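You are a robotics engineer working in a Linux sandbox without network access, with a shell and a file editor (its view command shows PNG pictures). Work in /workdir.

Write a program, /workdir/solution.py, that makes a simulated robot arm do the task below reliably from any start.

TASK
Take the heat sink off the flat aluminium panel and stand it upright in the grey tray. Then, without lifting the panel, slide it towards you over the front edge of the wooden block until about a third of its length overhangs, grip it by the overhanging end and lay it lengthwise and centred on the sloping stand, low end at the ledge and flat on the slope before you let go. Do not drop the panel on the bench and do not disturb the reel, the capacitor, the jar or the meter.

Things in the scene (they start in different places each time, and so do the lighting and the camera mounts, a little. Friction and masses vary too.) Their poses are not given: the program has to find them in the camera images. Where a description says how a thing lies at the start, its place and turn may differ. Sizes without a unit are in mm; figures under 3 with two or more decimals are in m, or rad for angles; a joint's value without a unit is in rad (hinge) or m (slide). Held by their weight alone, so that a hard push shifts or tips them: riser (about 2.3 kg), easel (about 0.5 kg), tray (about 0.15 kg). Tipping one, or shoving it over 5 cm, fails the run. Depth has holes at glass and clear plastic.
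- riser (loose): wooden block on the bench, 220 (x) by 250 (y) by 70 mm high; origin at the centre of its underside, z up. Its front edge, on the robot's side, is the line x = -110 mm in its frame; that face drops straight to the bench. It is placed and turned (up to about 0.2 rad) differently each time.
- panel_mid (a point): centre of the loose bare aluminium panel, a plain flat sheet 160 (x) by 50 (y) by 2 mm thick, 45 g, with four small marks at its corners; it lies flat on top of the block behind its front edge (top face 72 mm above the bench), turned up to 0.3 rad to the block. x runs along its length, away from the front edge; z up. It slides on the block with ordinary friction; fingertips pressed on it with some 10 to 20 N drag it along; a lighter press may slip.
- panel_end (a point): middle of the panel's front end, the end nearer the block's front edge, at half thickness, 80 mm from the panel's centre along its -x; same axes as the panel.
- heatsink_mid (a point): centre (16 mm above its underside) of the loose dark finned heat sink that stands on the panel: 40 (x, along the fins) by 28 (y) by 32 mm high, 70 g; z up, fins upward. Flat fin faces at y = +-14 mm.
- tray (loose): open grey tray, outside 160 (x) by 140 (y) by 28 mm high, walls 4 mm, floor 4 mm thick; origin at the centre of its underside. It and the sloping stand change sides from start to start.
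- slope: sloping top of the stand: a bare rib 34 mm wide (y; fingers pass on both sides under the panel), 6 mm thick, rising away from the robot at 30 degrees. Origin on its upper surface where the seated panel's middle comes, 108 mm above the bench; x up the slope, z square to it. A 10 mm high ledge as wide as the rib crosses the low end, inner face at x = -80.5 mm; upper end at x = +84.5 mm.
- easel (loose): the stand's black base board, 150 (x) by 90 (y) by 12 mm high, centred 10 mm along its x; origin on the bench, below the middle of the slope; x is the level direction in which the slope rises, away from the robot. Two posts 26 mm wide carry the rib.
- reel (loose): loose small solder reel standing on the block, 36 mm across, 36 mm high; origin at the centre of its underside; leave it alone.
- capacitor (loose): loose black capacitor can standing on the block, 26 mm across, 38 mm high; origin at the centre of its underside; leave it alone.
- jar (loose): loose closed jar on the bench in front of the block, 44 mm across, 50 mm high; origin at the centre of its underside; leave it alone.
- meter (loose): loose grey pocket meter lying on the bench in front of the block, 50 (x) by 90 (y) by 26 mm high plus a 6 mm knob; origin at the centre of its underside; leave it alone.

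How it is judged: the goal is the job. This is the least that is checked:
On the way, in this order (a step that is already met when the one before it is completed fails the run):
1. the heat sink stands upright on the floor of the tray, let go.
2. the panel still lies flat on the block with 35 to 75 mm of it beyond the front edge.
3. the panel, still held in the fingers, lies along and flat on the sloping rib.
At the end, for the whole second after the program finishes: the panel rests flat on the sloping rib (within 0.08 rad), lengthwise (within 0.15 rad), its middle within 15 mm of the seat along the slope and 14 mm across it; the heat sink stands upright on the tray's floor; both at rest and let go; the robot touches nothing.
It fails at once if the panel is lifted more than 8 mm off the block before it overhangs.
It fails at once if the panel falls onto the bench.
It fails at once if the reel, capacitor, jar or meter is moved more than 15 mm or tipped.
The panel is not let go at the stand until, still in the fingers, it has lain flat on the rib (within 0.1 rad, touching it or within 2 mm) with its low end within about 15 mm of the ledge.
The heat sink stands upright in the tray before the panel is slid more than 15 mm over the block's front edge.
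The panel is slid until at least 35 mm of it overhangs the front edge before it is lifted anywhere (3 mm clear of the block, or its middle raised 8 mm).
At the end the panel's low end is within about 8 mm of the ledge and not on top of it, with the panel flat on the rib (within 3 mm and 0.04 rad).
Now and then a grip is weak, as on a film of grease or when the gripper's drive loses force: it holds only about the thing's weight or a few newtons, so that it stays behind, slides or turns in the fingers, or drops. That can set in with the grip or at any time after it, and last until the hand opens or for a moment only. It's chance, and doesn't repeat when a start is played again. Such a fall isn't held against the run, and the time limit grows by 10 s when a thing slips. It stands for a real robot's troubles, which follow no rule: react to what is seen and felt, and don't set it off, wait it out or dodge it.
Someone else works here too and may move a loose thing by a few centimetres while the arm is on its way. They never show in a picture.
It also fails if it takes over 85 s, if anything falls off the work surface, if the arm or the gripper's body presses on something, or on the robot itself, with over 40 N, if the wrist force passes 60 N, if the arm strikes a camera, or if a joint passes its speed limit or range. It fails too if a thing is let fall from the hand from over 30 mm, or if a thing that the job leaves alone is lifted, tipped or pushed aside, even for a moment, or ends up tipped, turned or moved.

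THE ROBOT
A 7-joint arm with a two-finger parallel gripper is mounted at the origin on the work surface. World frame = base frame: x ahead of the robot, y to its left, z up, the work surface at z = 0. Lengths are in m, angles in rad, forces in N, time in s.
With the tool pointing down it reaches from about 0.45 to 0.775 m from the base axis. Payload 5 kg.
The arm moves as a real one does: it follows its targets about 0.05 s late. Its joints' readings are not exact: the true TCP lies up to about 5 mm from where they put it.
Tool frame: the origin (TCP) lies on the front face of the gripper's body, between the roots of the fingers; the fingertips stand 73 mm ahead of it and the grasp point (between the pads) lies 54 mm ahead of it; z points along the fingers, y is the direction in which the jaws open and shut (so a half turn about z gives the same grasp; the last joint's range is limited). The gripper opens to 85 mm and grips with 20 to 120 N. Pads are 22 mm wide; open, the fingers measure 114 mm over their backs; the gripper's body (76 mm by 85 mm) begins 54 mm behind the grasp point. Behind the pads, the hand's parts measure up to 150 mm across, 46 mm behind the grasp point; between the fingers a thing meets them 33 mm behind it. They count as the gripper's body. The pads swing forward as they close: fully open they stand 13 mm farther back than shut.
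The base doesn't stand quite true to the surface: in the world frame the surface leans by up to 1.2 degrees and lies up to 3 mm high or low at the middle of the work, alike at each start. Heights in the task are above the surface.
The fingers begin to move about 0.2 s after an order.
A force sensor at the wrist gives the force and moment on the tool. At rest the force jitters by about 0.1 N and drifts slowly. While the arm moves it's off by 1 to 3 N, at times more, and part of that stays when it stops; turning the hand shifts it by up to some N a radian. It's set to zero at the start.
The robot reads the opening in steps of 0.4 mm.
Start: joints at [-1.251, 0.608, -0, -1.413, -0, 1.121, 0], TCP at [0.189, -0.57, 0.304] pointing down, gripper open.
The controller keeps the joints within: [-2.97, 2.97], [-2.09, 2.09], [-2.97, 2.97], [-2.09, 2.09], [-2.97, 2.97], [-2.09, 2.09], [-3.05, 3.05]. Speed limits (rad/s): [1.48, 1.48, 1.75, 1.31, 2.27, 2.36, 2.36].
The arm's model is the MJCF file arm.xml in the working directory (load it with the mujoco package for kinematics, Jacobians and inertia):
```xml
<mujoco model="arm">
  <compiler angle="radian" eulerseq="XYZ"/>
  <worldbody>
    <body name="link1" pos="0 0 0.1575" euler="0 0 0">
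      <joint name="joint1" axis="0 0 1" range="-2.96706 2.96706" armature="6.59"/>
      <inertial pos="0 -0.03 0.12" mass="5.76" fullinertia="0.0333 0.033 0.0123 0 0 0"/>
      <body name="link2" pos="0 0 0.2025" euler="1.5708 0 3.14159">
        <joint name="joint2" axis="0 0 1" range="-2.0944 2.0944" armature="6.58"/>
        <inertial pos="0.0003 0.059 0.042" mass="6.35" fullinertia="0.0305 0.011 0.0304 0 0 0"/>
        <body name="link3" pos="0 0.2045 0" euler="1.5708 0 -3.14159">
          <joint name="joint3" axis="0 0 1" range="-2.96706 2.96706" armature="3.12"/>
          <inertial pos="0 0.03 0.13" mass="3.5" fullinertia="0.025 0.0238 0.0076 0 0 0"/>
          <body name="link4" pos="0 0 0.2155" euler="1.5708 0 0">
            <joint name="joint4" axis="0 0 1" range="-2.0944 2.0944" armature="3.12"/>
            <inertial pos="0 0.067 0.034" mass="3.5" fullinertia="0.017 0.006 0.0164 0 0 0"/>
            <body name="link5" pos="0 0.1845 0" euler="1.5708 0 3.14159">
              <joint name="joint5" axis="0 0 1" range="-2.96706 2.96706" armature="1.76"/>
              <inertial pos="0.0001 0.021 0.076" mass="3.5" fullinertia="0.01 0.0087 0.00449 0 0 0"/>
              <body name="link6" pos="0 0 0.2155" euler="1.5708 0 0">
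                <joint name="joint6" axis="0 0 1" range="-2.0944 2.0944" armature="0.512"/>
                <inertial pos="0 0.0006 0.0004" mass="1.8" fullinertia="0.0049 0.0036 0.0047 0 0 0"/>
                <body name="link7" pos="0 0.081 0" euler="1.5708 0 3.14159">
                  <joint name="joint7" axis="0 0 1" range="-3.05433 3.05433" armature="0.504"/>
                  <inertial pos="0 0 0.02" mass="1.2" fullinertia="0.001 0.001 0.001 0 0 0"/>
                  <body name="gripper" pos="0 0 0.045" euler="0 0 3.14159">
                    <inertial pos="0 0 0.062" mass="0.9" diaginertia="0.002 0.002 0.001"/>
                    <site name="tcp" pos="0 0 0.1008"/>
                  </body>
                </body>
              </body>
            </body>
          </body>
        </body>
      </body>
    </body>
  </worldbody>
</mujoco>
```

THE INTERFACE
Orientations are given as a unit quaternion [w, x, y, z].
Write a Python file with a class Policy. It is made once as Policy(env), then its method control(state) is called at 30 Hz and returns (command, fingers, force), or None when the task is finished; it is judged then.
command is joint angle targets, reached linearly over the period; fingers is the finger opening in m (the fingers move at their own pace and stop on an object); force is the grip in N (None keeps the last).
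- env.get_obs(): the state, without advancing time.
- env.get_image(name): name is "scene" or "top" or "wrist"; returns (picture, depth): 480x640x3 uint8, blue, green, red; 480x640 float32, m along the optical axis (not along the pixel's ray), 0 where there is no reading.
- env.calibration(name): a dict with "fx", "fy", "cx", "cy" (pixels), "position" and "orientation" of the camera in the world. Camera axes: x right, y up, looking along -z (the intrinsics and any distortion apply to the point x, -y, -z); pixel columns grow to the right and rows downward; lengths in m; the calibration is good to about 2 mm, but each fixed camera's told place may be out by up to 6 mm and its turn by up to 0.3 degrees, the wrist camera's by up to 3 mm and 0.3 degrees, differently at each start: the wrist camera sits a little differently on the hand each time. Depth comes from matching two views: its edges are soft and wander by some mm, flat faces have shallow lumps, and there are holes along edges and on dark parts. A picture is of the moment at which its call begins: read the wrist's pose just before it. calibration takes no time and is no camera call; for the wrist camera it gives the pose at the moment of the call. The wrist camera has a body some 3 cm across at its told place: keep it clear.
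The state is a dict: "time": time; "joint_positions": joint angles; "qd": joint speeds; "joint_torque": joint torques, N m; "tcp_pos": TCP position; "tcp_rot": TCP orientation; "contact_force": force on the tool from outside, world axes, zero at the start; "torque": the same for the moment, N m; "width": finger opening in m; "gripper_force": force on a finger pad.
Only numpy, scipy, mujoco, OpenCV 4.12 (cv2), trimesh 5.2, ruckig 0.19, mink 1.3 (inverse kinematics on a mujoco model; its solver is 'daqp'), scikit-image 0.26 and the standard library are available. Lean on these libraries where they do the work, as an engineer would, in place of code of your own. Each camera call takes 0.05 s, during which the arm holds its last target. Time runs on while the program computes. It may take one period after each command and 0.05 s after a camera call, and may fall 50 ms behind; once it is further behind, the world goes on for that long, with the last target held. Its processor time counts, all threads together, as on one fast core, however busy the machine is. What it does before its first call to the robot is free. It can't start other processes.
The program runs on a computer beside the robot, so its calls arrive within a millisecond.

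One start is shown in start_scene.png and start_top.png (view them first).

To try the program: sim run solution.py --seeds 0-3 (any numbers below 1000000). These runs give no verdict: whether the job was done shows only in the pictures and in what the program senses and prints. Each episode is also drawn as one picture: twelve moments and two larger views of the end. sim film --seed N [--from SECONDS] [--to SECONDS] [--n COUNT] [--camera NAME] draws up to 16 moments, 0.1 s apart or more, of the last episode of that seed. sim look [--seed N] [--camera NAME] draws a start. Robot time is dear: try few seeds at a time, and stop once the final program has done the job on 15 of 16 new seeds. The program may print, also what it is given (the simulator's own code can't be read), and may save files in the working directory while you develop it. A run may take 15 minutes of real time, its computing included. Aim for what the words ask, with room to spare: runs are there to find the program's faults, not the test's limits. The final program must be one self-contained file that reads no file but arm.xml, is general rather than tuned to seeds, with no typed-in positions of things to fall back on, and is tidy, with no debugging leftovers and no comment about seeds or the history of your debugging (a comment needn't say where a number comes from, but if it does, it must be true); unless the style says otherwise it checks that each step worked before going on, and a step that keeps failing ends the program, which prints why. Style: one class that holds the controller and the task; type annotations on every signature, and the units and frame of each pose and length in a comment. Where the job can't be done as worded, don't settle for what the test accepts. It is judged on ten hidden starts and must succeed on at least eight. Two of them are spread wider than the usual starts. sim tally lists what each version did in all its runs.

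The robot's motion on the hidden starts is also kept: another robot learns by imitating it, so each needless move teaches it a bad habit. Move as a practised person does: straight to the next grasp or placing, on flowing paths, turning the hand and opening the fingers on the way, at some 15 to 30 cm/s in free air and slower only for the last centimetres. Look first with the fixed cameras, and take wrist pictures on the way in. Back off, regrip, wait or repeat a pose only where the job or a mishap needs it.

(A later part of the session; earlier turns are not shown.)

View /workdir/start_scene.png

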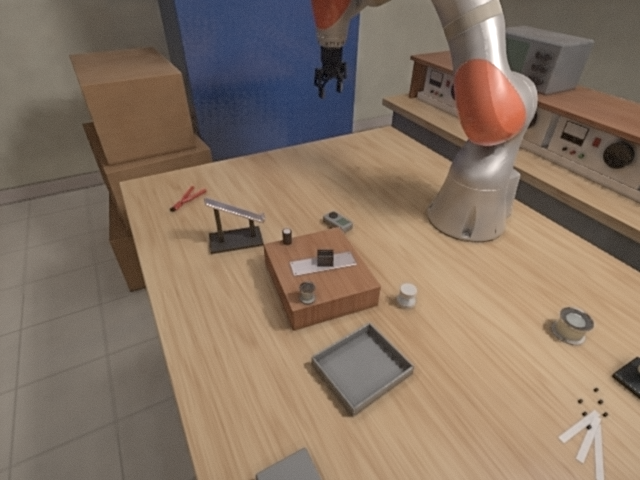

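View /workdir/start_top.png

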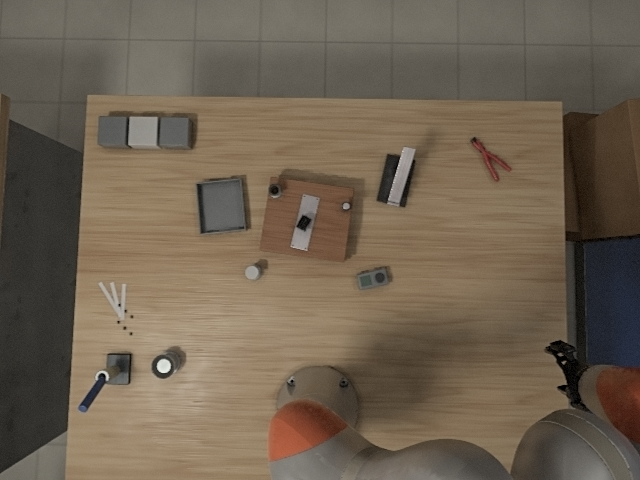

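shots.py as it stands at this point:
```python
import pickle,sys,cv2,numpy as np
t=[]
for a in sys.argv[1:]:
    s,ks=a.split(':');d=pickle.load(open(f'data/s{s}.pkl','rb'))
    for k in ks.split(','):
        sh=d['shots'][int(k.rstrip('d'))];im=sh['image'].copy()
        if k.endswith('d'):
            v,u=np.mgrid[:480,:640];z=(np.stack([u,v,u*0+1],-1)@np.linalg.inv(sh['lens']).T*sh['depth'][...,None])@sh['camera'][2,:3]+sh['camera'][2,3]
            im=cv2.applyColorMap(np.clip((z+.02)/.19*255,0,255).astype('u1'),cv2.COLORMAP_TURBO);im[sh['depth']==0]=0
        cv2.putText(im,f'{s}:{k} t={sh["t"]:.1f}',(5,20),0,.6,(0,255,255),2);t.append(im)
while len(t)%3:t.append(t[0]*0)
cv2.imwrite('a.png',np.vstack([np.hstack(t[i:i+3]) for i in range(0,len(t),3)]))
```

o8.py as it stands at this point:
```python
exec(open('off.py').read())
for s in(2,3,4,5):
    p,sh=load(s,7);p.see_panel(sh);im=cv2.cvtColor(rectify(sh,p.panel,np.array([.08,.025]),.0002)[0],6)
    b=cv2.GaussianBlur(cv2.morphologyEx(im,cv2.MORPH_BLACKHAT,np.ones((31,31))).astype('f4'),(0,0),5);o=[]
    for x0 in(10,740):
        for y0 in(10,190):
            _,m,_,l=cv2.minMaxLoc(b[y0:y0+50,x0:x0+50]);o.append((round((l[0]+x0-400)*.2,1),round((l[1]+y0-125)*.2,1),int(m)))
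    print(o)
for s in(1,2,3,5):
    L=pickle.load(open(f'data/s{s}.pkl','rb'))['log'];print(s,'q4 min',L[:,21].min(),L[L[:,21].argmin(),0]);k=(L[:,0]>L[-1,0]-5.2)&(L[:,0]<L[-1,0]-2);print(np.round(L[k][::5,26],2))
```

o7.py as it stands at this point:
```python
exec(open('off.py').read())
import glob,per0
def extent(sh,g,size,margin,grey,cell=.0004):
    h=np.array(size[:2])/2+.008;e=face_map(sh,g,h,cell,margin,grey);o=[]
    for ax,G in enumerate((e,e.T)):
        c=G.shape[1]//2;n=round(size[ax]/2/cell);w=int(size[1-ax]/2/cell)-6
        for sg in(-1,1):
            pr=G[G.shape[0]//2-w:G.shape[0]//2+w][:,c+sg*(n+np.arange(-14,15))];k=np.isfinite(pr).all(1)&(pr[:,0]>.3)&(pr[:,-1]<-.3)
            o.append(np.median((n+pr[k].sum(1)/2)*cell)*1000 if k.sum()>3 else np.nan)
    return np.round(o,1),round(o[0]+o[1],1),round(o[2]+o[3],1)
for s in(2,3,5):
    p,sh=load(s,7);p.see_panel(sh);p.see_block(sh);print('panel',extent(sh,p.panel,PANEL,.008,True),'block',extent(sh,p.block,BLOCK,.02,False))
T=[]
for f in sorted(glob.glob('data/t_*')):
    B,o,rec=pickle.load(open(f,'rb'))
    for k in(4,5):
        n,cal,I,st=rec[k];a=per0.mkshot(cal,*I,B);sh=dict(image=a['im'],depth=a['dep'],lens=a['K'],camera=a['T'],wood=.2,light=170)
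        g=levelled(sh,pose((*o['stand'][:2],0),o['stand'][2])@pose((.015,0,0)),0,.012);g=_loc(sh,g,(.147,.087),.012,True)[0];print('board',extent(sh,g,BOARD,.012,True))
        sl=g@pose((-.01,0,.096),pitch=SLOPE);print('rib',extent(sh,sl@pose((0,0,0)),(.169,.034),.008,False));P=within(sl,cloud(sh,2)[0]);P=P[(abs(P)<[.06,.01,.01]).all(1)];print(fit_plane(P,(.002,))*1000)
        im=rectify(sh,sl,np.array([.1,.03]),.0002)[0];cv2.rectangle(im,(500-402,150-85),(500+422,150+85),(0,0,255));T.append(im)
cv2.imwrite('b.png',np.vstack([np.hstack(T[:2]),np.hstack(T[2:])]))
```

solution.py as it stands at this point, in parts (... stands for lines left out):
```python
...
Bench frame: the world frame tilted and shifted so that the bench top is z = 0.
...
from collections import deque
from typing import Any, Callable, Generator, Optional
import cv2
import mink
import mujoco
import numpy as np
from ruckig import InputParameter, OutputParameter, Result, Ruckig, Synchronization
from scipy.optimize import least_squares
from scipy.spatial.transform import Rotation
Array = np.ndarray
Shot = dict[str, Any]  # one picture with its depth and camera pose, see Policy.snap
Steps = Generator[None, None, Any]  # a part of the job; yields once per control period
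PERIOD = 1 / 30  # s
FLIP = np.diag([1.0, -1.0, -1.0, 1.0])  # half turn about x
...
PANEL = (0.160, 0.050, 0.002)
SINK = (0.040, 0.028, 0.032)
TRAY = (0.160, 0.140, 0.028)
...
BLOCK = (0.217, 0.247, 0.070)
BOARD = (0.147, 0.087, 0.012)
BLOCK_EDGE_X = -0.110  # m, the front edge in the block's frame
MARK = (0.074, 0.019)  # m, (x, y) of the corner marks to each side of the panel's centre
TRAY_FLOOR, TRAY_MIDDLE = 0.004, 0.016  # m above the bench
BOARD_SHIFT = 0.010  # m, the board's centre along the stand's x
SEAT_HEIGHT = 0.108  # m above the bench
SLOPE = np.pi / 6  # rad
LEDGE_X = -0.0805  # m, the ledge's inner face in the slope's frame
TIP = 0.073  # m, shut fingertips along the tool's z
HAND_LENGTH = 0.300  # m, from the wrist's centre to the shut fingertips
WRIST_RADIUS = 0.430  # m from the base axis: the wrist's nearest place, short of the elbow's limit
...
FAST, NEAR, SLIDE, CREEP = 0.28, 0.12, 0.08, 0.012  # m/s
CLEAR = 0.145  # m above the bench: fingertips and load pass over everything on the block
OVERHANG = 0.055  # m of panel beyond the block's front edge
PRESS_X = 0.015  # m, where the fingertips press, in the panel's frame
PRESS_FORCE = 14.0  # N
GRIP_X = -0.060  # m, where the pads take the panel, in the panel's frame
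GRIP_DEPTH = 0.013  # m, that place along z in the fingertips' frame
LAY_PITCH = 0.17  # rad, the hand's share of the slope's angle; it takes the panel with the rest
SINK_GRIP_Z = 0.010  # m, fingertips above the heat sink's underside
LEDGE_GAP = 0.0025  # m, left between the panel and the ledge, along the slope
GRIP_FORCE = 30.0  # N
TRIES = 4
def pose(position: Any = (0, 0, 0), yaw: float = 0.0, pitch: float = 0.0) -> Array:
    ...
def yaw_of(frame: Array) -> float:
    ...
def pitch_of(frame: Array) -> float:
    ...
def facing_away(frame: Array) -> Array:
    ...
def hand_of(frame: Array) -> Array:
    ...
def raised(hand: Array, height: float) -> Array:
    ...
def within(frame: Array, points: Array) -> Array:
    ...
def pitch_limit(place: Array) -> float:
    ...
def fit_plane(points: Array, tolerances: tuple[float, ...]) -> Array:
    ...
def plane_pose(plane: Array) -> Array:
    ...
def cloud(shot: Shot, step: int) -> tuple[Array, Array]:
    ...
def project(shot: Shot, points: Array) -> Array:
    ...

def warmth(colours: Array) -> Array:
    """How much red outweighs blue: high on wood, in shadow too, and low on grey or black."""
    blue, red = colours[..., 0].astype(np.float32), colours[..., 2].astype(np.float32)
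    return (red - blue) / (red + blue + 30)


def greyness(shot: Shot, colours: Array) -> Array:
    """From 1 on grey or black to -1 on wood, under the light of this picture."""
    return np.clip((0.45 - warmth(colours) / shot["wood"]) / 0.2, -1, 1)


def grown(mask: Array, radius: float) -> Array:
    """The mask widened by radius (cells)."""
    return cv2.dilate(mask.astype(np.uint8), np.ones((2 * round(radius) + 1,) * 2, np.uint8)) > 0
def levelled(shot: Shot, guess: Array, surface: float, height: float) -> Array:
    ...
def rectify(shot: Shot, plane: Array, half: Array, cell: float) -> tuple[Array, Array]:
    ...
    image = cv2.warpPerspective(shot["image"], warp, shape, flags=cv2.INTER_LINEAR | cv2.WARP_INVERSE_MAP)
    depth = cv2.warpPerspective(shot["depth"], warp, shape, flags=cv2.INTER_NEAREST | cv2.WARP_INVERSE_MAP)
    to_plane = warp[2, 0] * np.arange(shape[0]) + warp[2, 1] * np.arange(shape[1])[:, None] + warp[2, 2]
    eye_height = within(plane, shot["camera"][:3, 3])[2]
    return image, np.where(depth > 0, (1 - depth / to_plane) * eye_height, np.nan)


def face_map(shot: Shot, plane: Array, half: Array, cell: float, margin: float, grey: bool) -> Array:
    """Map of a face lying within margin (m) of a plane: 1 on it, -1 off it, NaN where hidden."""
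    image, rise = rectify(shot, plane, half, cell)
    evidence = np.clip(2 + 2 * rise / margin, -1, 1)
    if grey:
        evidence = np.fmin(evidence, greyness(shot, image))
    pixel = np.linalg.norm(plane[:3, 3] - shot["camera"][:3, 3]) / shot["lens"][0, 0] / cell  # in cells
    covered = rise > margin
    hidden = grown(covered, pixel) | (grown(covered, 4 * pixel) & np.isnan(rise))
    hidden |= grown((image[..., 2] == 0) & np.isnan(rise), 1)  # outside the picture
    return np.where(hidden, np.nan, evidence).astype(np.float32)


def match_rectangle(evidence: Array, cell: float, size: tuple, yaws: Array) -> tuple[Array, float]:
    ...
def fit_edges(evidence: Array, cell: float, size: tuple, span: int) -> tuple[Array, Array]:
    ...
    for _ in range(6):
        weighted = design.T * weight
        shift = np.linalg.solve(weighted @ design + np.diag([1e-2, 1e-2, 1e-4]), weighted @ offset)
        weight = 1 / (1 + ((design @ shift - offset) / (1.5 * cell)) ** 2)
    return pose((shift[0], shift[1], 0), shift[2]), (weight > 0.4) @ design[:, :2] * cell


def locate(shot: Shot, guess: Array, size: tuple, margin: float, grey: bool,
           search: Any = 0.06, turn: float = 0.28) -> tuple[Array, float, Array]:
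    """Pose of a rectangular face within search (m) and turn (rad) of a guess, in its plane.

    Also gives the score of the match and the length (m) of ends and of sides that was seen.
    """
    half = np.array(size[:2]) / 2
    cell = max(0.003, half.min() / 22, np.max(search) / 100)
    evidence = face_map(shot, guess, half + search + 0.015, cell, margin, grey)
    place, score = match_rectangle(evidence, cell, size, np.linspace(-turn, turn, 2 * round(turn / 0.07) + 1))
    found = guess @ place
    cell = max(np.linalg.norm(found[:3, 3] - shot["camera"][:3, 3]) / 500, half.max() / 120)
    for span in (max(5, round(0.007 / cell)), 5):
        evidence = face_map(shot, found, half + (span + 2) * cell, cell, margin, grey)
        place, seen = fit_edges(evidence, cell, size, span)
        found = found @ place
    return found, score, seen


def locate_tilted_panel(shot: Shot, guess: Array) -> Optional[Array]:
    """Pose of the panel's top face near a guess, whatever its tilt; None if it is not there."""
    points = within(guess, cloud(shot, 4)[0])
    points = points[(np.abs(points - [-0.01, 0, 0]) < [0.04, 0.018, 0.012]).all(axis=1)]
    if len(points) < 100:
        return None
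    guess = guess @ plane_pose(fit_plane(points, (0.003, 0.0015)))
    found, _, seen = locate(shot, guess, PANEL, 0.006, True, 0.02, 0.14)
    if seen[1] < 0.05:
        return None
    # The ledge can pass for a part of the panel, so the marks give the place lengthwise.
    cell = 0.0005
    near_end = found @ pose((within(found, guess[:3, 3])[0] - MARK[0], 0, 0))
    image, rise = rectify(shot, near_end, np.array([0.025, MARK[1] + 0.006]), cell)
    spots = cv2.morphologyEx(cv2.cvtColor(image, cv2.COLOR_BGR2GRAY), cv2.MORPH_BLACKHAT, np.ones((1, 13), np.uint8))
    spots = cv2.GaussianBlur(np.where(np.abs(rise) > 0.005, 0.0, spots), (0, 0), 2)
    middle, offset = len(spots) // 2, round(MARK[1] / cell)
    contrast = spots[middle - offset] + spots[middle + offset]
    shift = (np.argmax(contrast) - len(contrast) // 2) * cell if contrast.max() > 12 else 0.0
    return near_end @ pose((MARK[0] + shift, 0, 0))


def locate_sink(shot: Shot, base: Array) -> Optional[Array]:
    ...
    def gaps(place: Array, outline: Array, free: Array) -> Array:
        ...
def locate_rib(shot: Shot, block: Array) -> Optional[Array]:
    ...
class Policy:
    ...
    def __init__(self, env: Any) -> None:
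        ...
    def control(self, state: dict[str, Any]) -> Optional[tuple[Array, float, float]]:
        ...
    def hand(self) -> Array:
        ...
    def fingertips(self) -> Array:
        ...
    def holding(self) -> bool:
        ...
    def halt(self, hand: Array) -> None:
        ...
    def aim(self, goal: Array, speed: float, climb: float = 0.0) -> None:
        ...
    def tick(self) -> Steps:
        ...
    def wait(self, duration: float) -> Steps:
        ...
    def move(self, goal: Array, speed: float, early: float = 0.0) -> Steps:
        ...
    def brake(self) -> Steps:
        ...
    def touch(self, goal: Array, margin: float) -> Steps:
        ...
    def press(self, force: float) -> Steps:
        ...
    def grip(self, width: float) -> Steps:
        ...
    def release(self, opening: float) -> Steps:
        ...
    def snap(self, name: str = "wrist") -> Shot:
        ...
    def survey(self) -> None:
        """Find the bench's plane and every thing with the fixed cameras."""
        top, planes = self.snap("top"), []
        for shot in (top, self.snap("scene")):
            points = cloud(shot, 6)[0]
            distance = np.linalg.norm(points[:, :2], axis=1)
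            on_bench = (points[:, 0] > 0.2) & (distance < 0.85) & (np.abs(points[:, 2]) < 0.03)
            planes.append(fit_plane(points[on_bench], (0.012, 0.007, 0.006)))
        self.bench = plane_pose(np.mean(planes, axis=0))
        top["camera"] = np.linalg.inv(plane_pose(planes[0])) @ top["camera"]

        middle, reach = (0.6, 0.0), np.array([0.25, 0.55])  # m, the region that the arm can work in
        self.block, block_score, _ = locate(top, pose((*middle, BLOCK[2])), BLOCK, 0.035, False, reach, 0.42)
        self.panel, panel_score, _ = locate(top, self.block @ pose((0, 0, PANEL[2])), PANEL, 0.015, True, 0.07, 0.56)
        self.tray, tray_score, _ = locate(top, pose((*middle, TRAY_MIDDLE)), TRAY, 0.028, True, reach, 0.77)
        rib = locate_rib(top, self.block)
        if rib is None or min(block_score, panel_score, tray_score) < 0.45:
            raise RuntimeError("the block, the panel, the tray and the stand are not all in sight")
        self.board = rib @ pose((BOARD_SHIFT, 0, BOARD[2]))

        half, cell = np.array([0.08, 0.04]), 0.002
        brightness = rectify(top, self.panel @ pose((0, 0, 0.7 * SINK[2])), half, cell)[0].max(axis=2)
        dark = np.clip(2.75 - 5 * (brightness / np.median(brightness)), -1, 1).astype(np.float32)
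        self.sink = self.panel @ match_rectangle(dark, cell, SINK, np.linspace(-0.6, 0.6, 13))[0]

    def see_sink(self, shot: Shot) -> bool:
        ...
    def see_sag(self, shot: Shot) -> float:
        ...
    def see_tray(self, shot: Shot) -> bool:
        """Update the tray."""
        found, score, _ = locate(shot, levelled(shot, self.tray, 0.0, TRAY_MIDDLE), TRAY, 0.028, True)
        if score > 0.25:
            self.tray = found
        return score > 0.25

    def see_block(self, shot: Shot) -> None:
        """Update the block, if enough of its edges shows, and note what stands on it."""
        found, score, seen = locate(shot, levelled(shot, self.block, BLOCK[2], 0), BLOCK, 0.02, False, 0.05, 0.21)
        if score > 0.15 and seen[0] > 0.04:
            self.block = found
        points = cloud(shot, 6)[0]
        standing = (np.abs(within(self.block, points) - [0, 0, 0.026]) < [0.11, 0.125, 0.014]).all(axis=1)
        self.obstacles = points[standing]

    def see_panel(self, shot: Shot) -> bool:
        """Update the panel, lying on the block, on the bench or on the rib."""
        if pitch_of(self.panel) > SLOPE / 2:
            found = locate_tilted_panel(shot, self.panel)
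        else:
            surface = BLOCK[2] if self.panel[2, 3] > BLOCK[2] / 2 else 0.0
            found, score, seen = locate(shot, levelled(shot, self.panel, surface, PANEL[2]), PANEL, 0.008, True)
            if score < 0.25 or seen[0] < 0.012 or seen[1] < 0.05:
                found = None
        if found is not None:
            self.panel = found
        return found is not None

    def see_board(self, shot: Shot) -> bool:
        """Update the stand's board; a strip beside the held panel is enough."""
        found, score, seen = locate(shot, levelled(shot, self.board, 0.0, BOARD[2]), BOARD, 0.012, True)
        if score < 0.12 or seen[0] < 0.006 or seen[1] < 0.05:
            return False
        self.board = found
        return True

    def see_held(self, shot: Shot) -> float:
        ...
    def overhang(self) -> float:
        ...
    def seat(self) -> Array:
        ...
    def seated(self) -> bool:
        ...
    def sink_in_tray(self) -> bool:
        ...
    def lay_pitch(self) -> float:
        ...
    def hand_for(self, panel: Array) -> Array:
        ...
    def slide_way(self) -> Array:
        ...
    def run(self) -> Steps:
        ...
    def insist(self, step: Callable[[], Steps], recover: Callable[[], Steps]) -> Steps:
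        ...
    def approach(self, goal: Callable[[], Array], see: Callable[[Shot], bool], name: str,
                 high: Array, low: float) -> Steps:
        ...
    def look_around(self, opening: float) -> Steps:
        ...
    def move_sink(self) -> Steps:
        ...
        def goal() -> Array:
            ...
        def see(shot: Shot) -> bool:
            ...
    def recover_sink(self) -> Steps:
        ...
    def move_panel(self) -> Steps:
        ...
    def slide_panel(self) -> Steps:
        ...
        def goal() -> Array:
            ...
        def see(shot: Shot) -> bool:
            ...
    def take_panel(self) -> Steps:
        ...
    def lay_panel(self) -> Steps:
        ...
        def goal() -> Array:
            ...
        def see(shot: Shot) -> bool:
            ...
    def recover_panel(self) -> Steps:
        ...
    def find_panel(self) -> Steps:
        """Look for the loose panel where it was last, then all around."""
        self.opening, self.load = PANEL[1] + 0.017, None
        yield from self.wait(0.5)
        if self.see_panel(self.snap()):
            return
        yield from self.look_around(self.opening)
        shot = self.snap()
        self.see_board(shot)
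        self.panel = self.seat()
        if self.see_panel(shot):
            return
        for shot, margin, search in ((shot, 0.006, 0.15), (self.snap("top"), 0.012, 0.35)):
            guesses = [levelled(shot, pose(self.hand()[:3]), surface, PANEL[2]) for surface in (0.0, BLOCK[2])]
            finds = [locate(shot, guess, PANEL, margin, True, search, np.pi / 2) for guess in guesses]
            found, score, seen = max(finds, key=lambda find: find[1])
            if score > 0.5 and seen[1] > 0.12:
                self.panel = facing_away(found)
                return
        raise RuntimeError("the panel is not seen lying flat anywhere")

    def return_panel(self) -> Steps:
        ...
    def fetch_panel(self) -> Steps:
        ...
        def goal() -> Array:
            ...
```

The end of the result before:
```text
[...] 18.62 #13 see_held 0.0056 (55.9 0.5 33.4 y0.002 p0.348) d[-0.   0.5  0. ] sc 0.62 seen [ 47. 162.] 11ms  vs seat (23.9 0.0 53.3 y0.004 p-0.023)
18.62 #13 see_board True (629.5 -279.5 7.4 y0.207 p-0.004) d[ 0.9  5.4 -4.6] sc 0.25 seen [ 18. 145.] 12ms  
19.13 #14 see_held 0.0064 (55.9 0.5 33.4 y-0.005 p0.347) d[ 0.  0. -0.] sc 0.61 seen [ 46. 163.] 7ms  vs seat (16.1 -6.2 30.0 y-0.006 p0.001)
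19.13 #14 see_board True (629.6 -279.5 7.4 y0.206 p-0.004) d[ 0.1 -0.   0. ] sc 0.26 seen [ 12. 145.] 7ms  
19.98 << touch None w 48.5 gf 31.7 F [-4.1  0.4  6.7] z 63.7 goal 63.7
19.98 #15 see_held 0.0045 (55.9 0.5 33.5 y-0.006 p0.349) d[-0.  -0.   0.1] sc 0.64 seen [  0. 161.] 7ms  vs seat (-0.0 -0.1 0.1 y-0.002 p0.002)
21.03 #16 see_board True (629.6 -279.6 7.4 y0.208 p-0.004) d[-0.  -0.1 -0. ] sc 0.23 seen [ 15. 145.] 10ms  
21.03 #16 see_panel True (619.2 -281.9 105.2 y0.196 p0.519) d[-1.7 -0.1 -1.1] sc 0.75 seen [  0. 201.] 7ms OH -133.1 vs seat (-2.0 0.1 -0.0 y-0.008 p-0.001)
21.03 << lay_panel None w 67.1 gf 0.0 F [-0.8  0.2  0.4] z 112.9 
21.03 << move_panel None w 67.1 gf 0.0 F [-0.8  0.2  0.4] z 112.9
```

```bash
cd /workdir; grep -v '>>\|survey' data/s9.txt | sed -n '1,12p;24,60p'; cat > sp.py <<'E'
import pickle,sys,numpy as np,cv2
T=[]
for s in sys.argv[1:]:
    d=pickle.load(open(f'data/s{s}.pkl','rb'));L=d['log'];im=np.full((330,1800,3),255,'u1');X=lambda t:(t/max(25,L[-1,0])*1790).astype(int)
    v=np.linalg.norm(np.diff(L[:,6:9],axis=0),axis=1)/np.diff(L[:,0])
    for y,c in((v/.35,(0,0,0)),(L[1:,8]/.25,(255,0,0)),(np.linalg.norm(L[1:,1:4],axis=1)/30,(0,0,255)),(L[1:,4]/.1,(0,160,0))):
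        cv2.polylines(im,[np.c_[X(L[1:,0]),320-(y*300).astype(int)].astype('i4')],0,c,1,cv2.LINE_AA)
    for sh in d['shots']:cv2.line(im,(int(X(np.array(sh['t']))),0),(int(X(np.array(sh['t']))),20),(0,0,0))
    cv2.putText(im,s,(5,50),0,1,0);T.append(im)
cv2.imwrite('b.png',np.vstack(T))
E
python sp.py 6 8 9; ls pics | tail -30
```

View /workdir/b.png

```text
 3.11 #2 see_sink True (644.7 26.0 74.9 y-0.161 p-0.003) d[-7.  -0.3  2.9] 12ms  
 3.69 #3 see_sink True (644.0 26.2 74.8 y-0.154 p-0.004) d[-0.7  0.2 -0.1] 8ms  
 4.58 << grip None w 27.3 gf 30.7 F [-0.1  0.7  2. ] z 84.9 
 6.84 #4 see_sag 0.0014   3ms  
 6.84 #4 see_tray True (488.5 -419.4 19.9 y-0.252 p-0.001) d[-27.8 -12.6   3.9] sc 0.55 seen [138. 126.] 16ms  
 7.83 #5 see_sag 0.001   0ms  
 7.83 #5 see_tray True (491.4 -411.2 19.9 y-0.253 p-0.000) d[ 2.8  8.3 -0. ] sc 0.62 seen [138. 141.] 19ms  
 8.54 #6 see_sag 0.0011   3ms  
 8.54 #6 see_tray True (491.9 -411.4 20.0 y-0.253 p-0.001) d[ 0.6 -0.2  0.2] sc 0.70 seen [138. 158.] 15ms  
 9.66 #7 see_sag 0.001   0ms  
 9.66 #7 see_tray True (491.9 -411.3 19.9 y-0.253 p-0.001) d[-0.   0.  -0.1] sc 0.62 seen [138. 144.] 15ms  
10.74 << touch None w 27.3 gf 33.4 F [-3.7  3.3 23. ] z 17.8 goal 17.9
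19.43 #13 see_held 0.0049 (55.1 -0.6 34.1 y0.017 p0.349) d[-0.7 -0.6 -1. ] sc 0.62 seen [ 44. 172.] 11ms  vs seat (-46.5 -432.2 29.2 y-0.149 p-0.447)
19.43 << take_panel None w 48.5 gf 31.2 F [-0.4  1.  -0.4] z 95.2 
20.77 #14 see_held 0.0046 (55.1 -0.5 34.1 y0.004 p0.349) d[-0.   0.2  0. ] sc 0.34 seen [  7. 117.] 11ms  vs seat (11.6 -153.3 53.8 y-0.066 p-0.141)
21.32 #15 see_held 0.0043 (55.1 -0.4 34.1 y0.008 p0.349) d[-0.   0.1  0. ] sc 0.34 seen [  5. 126.] 11ms  vs seat (29.1 -27.0 50.7 y-0.014 p-0.029)
21.32 #15 see_board True (488.5 450.6 14.2 y0.252 p-0.004) d[-13.   -3.1   2.2] sc 0.19 seen [ 16. 145.] 16ms  
21.77 #16 see_held 0.0051 (55.1 -0.3 34.1 y0.006 p0.349) d[-0.   0.1  0. ] sc 0.35 seen [  3. 138.] 8ms  vs seat (22.4 -5.6 28.7 y-0.022 p0.002)
21.77 #16 see_board True (486.2 449.3 14.1 y0.251 p-0.004) d[-2.2 -1.3 -0.2] sc 0.26 seen [ 20. 143.] 15ms  
22.73 << touch None w 48.5 gf 31.6 F [-2.4 -0.4  3.9] z 68.4 goal 69.9
22.73 #17 see_held 0.0033 (55.0 -0.3 34.2 y0.010 p0.350) d[-0.  -0.   0.1] sc 0.41 seen [  0. 145.] 9ms  vs seat (-0.7 -0.1 -1.1 y0.003 p0.002)
23.77 #18 see_board True (489.6 450.1 14.1 y0.253 p-0.004) d[3.4 0.8 0. ] sc 0.23 seen [ 15. 141.] 15ms  
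23.77 #18 see_panel True (477.5 447.5 111.4 y0.252 p0.521) d[-0.1  0.3 -0. ] sc 0.44 seen [  0. 120.] 7ms OH 39.2 vs seat (-3.8 0.3 0.5 y-0.001 p0.002)
23.77 << lay_panel None w 67.1 gf 0.0 F [-0.4  0.7  0.2] z 117.6 
23.77 << move_panel None w 67.1 gf 0.0 F [-0.4  0.7  0.2] z 117.6 
film_10_5.png
film_10_6.png
film_12_0.png
film_12_1.png
film_20_0.png
film_20_1.png
film_20_2.png
film_20_3.png
film_20_4.png
film_20_5.png
film_20_6.png
film_20_7.png
film_24_2.png
film_24_3.png
film_24_4.png
film_24_5.png
film_30_10.png
film_30_11.png
film_30_6.png
film_30_7.png
film_30_8.png
film_30_9.png
```

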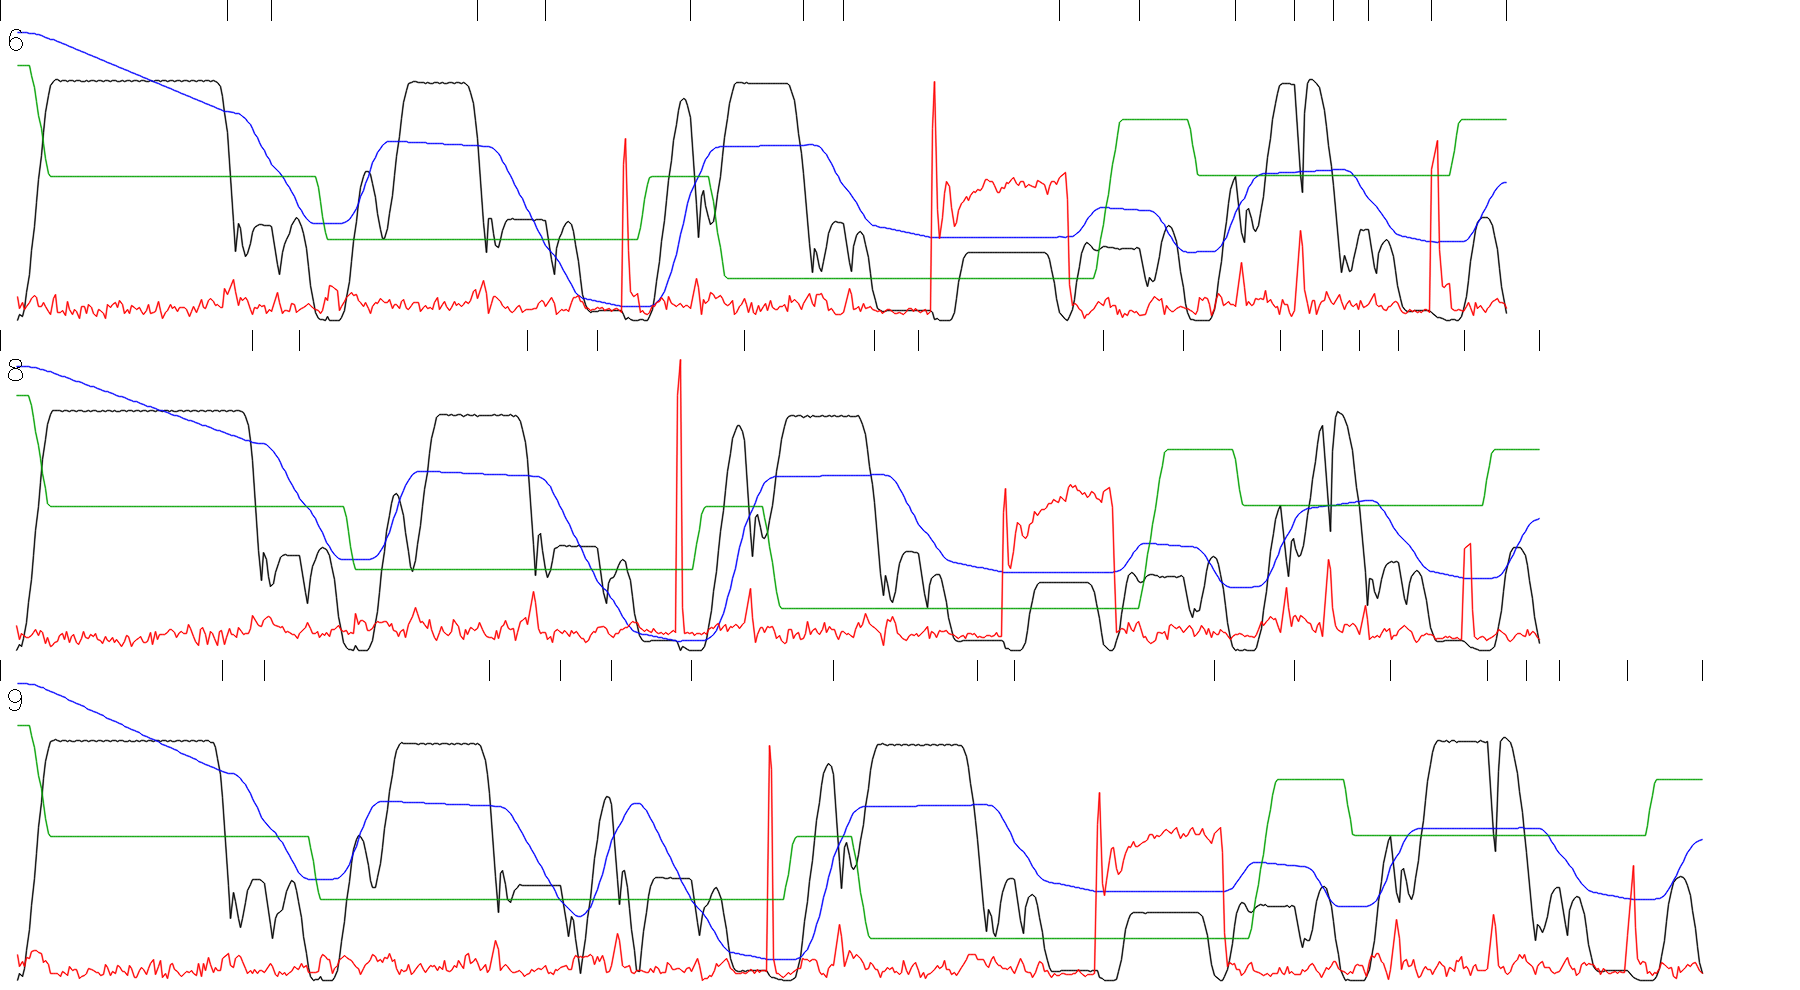

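```bash
cd /workdir; python shots.py 9:14,15,16,17,18,4; grep -h 'see_panel\|see_board' data/s{8,9,10,11}.txt | cut -c1-190
```

View /workdir/a.png

```text
12.22 #7 see_panel True (652.1 174.3 66.5 y-0.028 p-0.007) d[-1.9  9.1 -5.5] sc 0.78 seen [ 47. 243.] 11ms OH -22.1 
12.83 #8 see_panel True (652.0 173.9 66.4 y-0.025 p-0.007) d[-0.1 -0.4 -0. ] sc 0.60 seen [ 47. 191.] 12ms OH -21.9 
15.42 #9 see_panel True (575.2 175.8 66.4 y-0.023 p-0.007) d[ 1.  -0.2 -0.1] sc 0.50 seen [ 47. 127.] 7ms OH 54.0 
16.53 #10 see_panel True (575.0 175.9 66.9 y-0.025 p-0.006) d[-0.2  0.1  0.5] sc 0.78 seen [ 45. 257.] 11ms OH 54.2 
18.98 #13 see_board True (492.8 378.8 6.7 y-0.070 p-0.007) d[-7.1  6.2 -5.3] sc 0.16 seen [ 15. 137.] 16ms  
19.53 #14 see_board True (491.7 378.7 6.5 y-0.071 p-0.007) d[-1.1 -0.1 -0.3] sc 0.26 seen [ 26. 145.] 11ms  
21.50 #16 see_board True (492.8 378.7 6.5 y-0.070 p-0.007) d[ 1.1 -0.   0.1] sc 0.23 seen [ 16. 143.] 16ms  
21.50 #16 see_panel True (481.8 379.6 103.7 y-0.074 p0.518) d[-1.3  0.2 -0.8] sc 0.67 seen [  1. 187.] 8ms OH 110.9 vs seat (-3.0 -0.1 -0.2 y-0.004 p0.002)
13.66 #9 see_panel True (619.8 29.7 75.0 y0.006 p-0.003) d[-8.   1.3  3. ] sc 0.67 seen [ 47. 225.] 11ms OH -41.7 
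14.18 #10 see_panel True (619.3 29.1 74.9 y0.008 p-0.004) d[-0.5 -0.7 -0.1] sc 0.57 seen [ 47. 176.] 12ms OH -41.1 
16.96 #11 see_panel True (524.9 17.5 75.1 y0.008 p-0.003) d[ 1.  -0.1 -0.1] sc 0.50 seen [ 47. 143.] 11ms OH 54.0 
18.07 #12 see_panel True (525.1 17.8 75.5 y0.008 p-0.002) d[0.3 0.4 0.4] sc 0.76 seen [ 47. 251.] 11ms OH 53.7 
21.32 #15 see_board True (488.5 450.6 14.2 y0.252 p-0.004) d[-13.   -3.1   2.2] sc 0.19 seen [ 16. 145.] 16ms  
21.77 #16 see_board True (486.2 449.3 14.1 y0.251 p-0.004) d[-2.2 -1.3 -0.2] sc 0.26 seen [ 20. 143.] 15ms  
23.77 #18 see_board True (489.6 450.1 14.1 y0.253 p-0.004) d[3.4 0.8 0. ] sc 0.23 seen [ 15. 141.] 15ms  
23.77 #18 see_panel True (477.5 447.5 111.4 y0.252 p0.521) d[-0.1  0.3 -0. ] sc 0.44 seen [  0. 120.] 7ms OH 39.2 vs seat (-3.8 0.3 0.5 y-0.001 p0.002)
12.17 #9 see_panel True (567.7 -21.4 69.3 y-0.347 p-0.004) d[ 0.3  6.9 -2.7] sc 0.74 seen [ 51. 220.] 11ms OH -39.6 
12.75 #10 see_panel True (567.6 -21.7 69.5 y-0.345 p-0.004) d[-0.1 -0.2  0.2] sc 0.60 seen [ 47. 196.] 11ms OH -39.5 
15.27 #11 see_panel True (474.6 -9.6 69.8 y-0.345 p-0.004) d[ 0.7 -0.3 -0. ] sc 0.51 seen [ 47. 131.] 12ms OH 54.3 
16.38 #12 see_panel True (473.2 -8.6 70.9 y-0.346 p-0.004) d[-1.4  1.   1.1] sc 0.78 seen [ 44. 261.] 12ms OH 55.8 
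19.53 #15 see_board True (596.5 -333.7 9.2 y0.215 p-0.001) d[-2.2  3.4 -2.8] sc 0.21 seen [ 11. 145.] 15ms  
20.02 #16 see_board True (596.6 -334.0 9.4 y0.215 p-0.001) d[ 0.  -0.3  0.2] sc 0.27 seen [ 20. 145.] 16ms  
21.88 #18 see_board True (597.4 -333.9 9.3 y0.221 p-0.001) d[ 0.8  0.  -0.1] sc 0.22 seen [ 14. 143.] 15ms  
21.88 #18 see_panel True (586.1 -336.6 107.1 y0.217 p0.524) d[-1.9  0.1 -1.8] sc 0.75 seen [  5. 237.] 7ms OH -114.3 vs seat (-2.6 0.3 0.4 y-0.006 p0.002)
12.08 #7 see_panel True (583.7 93.3 68.8 y-0.090 p-0.004) d[ 3.2  5.1 -3.2] sc 0.75 seen [ 47. 186.] 11ms OH -20.2 
12.67 #8 see_panel True (583.6 91.4 68.9 y-0.079 p-0.004) d[-0.1 -1.9  0.1] sc 0.58 seen [ 47. 197.] 16ms OH -20.5 
14.98 #9 see_panel True (514.1 126.9 69.0 y-0.076 p-0.003) d[ 0.7 -0.2 -0.2] sc 0.52 seen [ 47. 151.] 11ms OH 54.2 
16.10 #10 see_panel True (511.7 127.4 70.2 y-0.075 p-0.002) d[-2.4  0.5  1.2] sc 0.78 seen [ 35. 259.] 15ms OH 56.6 
18.92 #13 see_board True (559.4 428.9 7.6 y-0.216 p-0.004) d[ 1.3  2.6 -4.4] sc 0.20 seen [ 17. 145.] 11ms  
19.43 #14 see_board True (559.2 428.2 7.6 y-0.214 p-0.004) d[-0.2 -0.7 -0. ] sc 0.26 seen [ 20. 145.] 11ms  
21.30 #16 see_board True (558.9 428.1 7.6 y-0.215 p-0.004) d[-0.3 -0.1 -0. ] sc 0.23 seen [ 13. 144.] 15ms  
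21.30 #16 see_panel True (548.3 431.0 105.6 y-0.209 p0.518) d[-2.1  0.3 -1.3] sc 0.73 seen [  1. 205.] 7ms OH 63.8 vs seat (-2.2 0.1 0.3 y0.005 p-0.001)
```

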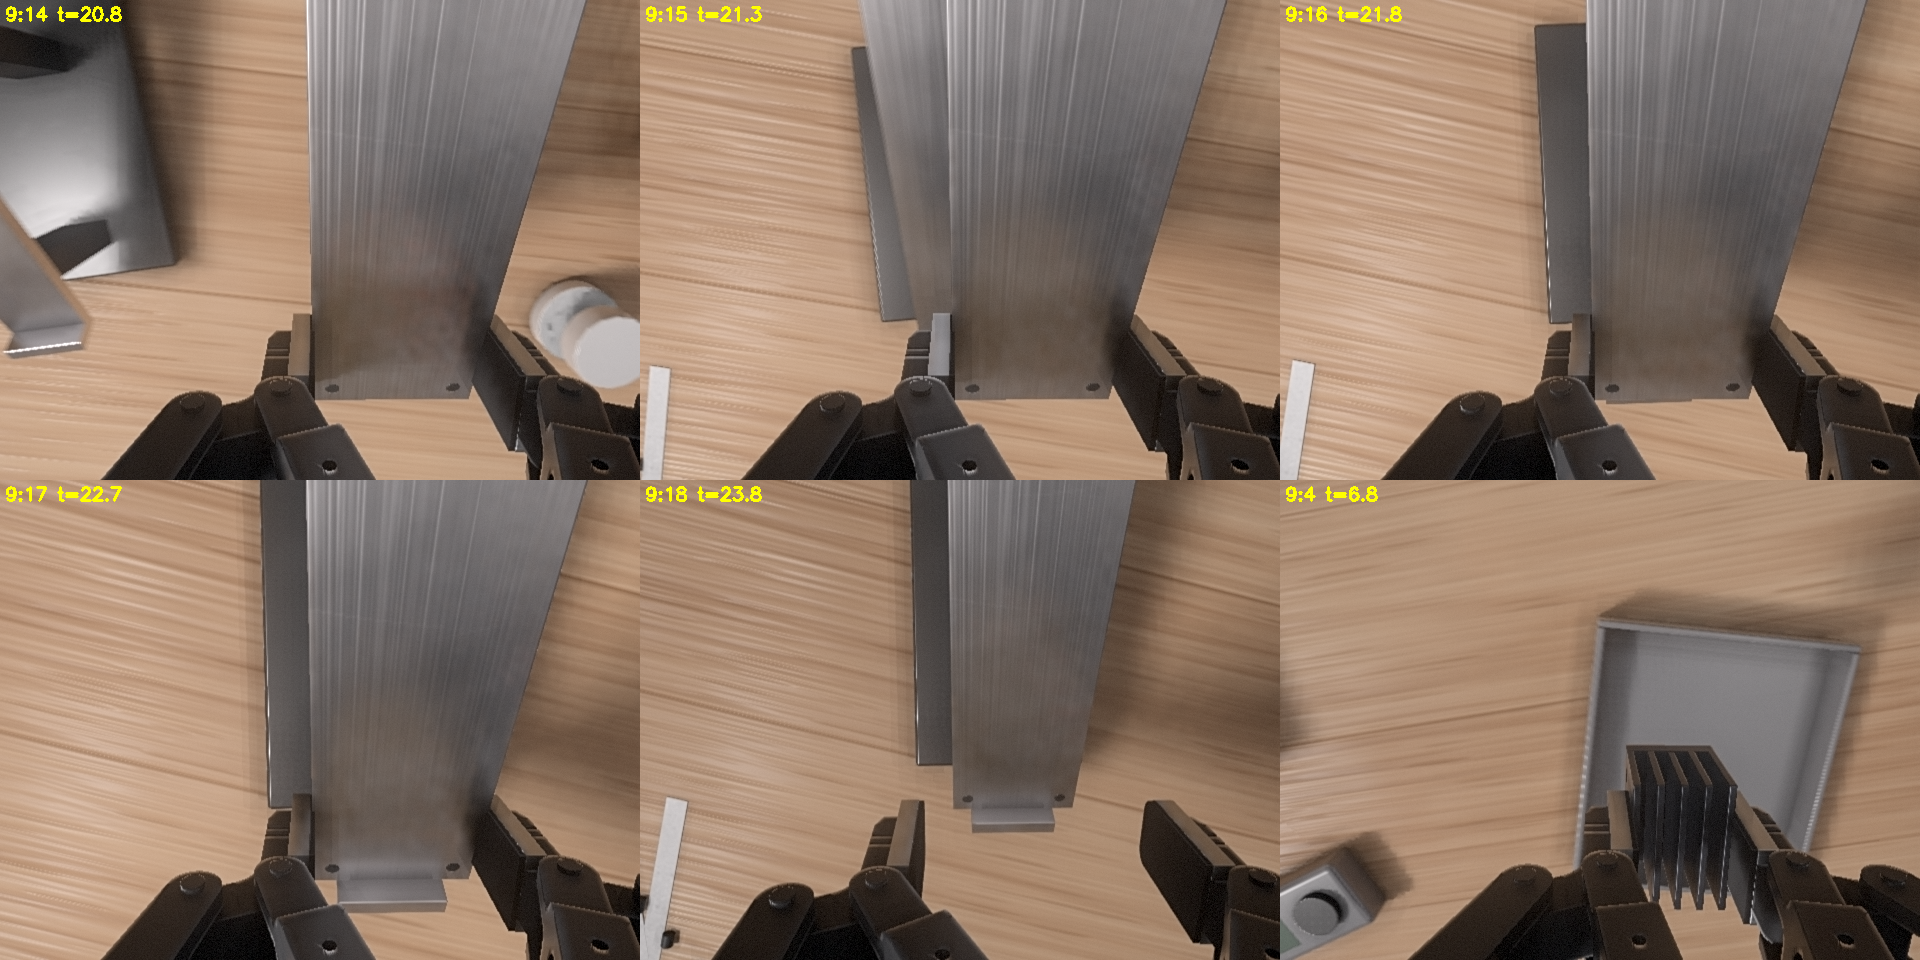

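```bash
cd /workdir; python - <<'E'
s=open('solution.py').read()
def rep(a,b,n=1):
    global s
    assert s.count(a)>=1,a
    s=s.replace(a,b)
rep('''def greyness(shot: Shot, colours: Array) -> Array:
    """From 1 on grey or black to -1 on wood, under the light of this picture."""
    return np.clip((0.45 - warmth''','''def greyness(shot: Shot, colours: Array, tint: float = 0.5) -> Array:
    """From 1 on grey or black to -1 on wood; 0 at the share tint of the wood's warmth."""
    return np.clip((tint - warmth''')
rep("margin: float, grey: bool","margin: float, tint: Optional[float]")
rep("    if grey:\n        evidence = np.fmin(evidence, greyness(shot, image))","    if tint is not None:\n        evidence = np.fmin(evidence, greyness(shot, image, tint))")
rep('-1 off it, NaN where hidden."""','-1 off it, NaN where hidden.\n\n    With a tint (see greyness) the face must also be grey.\n    """')
rep("margin, grey)","margin, tint)");rep("0.006, True, 0.02","0.006, 0.7, 0.02");rep("0.035, False","0.035, None");rep("0.02, False","0.02, None")
rep("0.015, True","0.015, 0.45");rep("0.028, True","0.028, 0.45");rep("0.008, True","0.008, 0.55");rep("0.012, True","0.012, 0.45");rep("margin, True","margin, 0.5")
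open('solution.py','w').write(s)
E
sed -i '/^_load=load/,$d' off.py
cat > o10.py <<'E'
exec(open('off.py').read())
exec('def extent'+open('o7.py').read().split('def extent')[1].split('for s in')[0])
T=[]
for s in range(6,12):
    d=pickle.load(open(f'data/s{s}.pkl','rb'));n=len(d['shots'])
    p,sh=load(s,n-1);p.see_board(sh);g=p.board
    for k in(n-4,n-3,n-1):
        p,sh=load(s,k);G=levelled(sh,g,0,.012);print(s,k,*[extent(sh,G,BOARD,.012,t)[0][:2].tolist()+extent(sh,G,BOARD,.012,t)[0][3:].tolist() for t in(.45,.65)],sep='  ') if 0 else print(s,k,*[extent(sh,G,BOARD,.012,t)[0] for t in(.45,.65)])
        if s==9:
            h=np.array([.095,.06]);e=face_map(sh,G,h,.0003,.012,.45);im=rectify(sh,G,h,.0003)[0];e=cv2.cvtColor(np.nan_to_num(e*127+128,nan=100).astype('u1'),8)
            for x in(im,e):cv2.rectangle(x,(317-245,200-145),(317+245,200+145),(0,0,255))
            T.append(np.vstack([im[220:],e[220:]]))
cv2.imwrite('b.png',np.hstack(T))
E
python o10.py
```

View /workdir/b.png

```text
6 13 [73.6  nan  nan 43.5] [74.4  nan  nan 44.1]
6 14 [73.6  nan  nan 43.5] [74.3  nan  nan 44.2]
6 16 [73.6  nan  nan 43.5] [74.4  nan  nan 44.3]
7 13 [73.6  nan  nan 43.6] [74.3  nan  nan 44.5]
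7 14 [73.6  nan  nan 43.6] [74.3  nan  nan 44.4]
7 16 [73.6  nan  nan 43.5] [74.4  nan  nan 44.3]
8 13 [73.7  nan  nan 43.6] [74.6  nan  nan 44.4]
8 14 [74.   nan  nan 43.4] [75. nan nan 44.]
8 16 [73.6  nan  nan 43.5] [74.5  nan  nan 44.2]
9 15 [74.4 71.   nan 44.3] [75.2 72.4  nan 45.1]
9 16 [ nan 70.2  nan 43.6] [ nan 71.1  nan 44.2]
9 18 [73.3  nan  nan 43.5] [74.8  nan  nan 44.3]
10 15 [74.2  nan  nan 43.9] [75.2  nan  nan 44.8]
10 16 [74.1  nan  nan 43.6] [75.   nan  nan 44.5]
10 18 [73.5  nan  nan 43.5] [74.4  nan  nan 44.4]
11 13 [73.3  nan  nan 44.4] [74.1  nan  nan 45.2]
11 14 [73.4  nan  nan 43.6] [74.2  nan  nan 44.4]
11 16 [73.5  nan  nan 43.4] [74.4  nan  nan 44.3]
```

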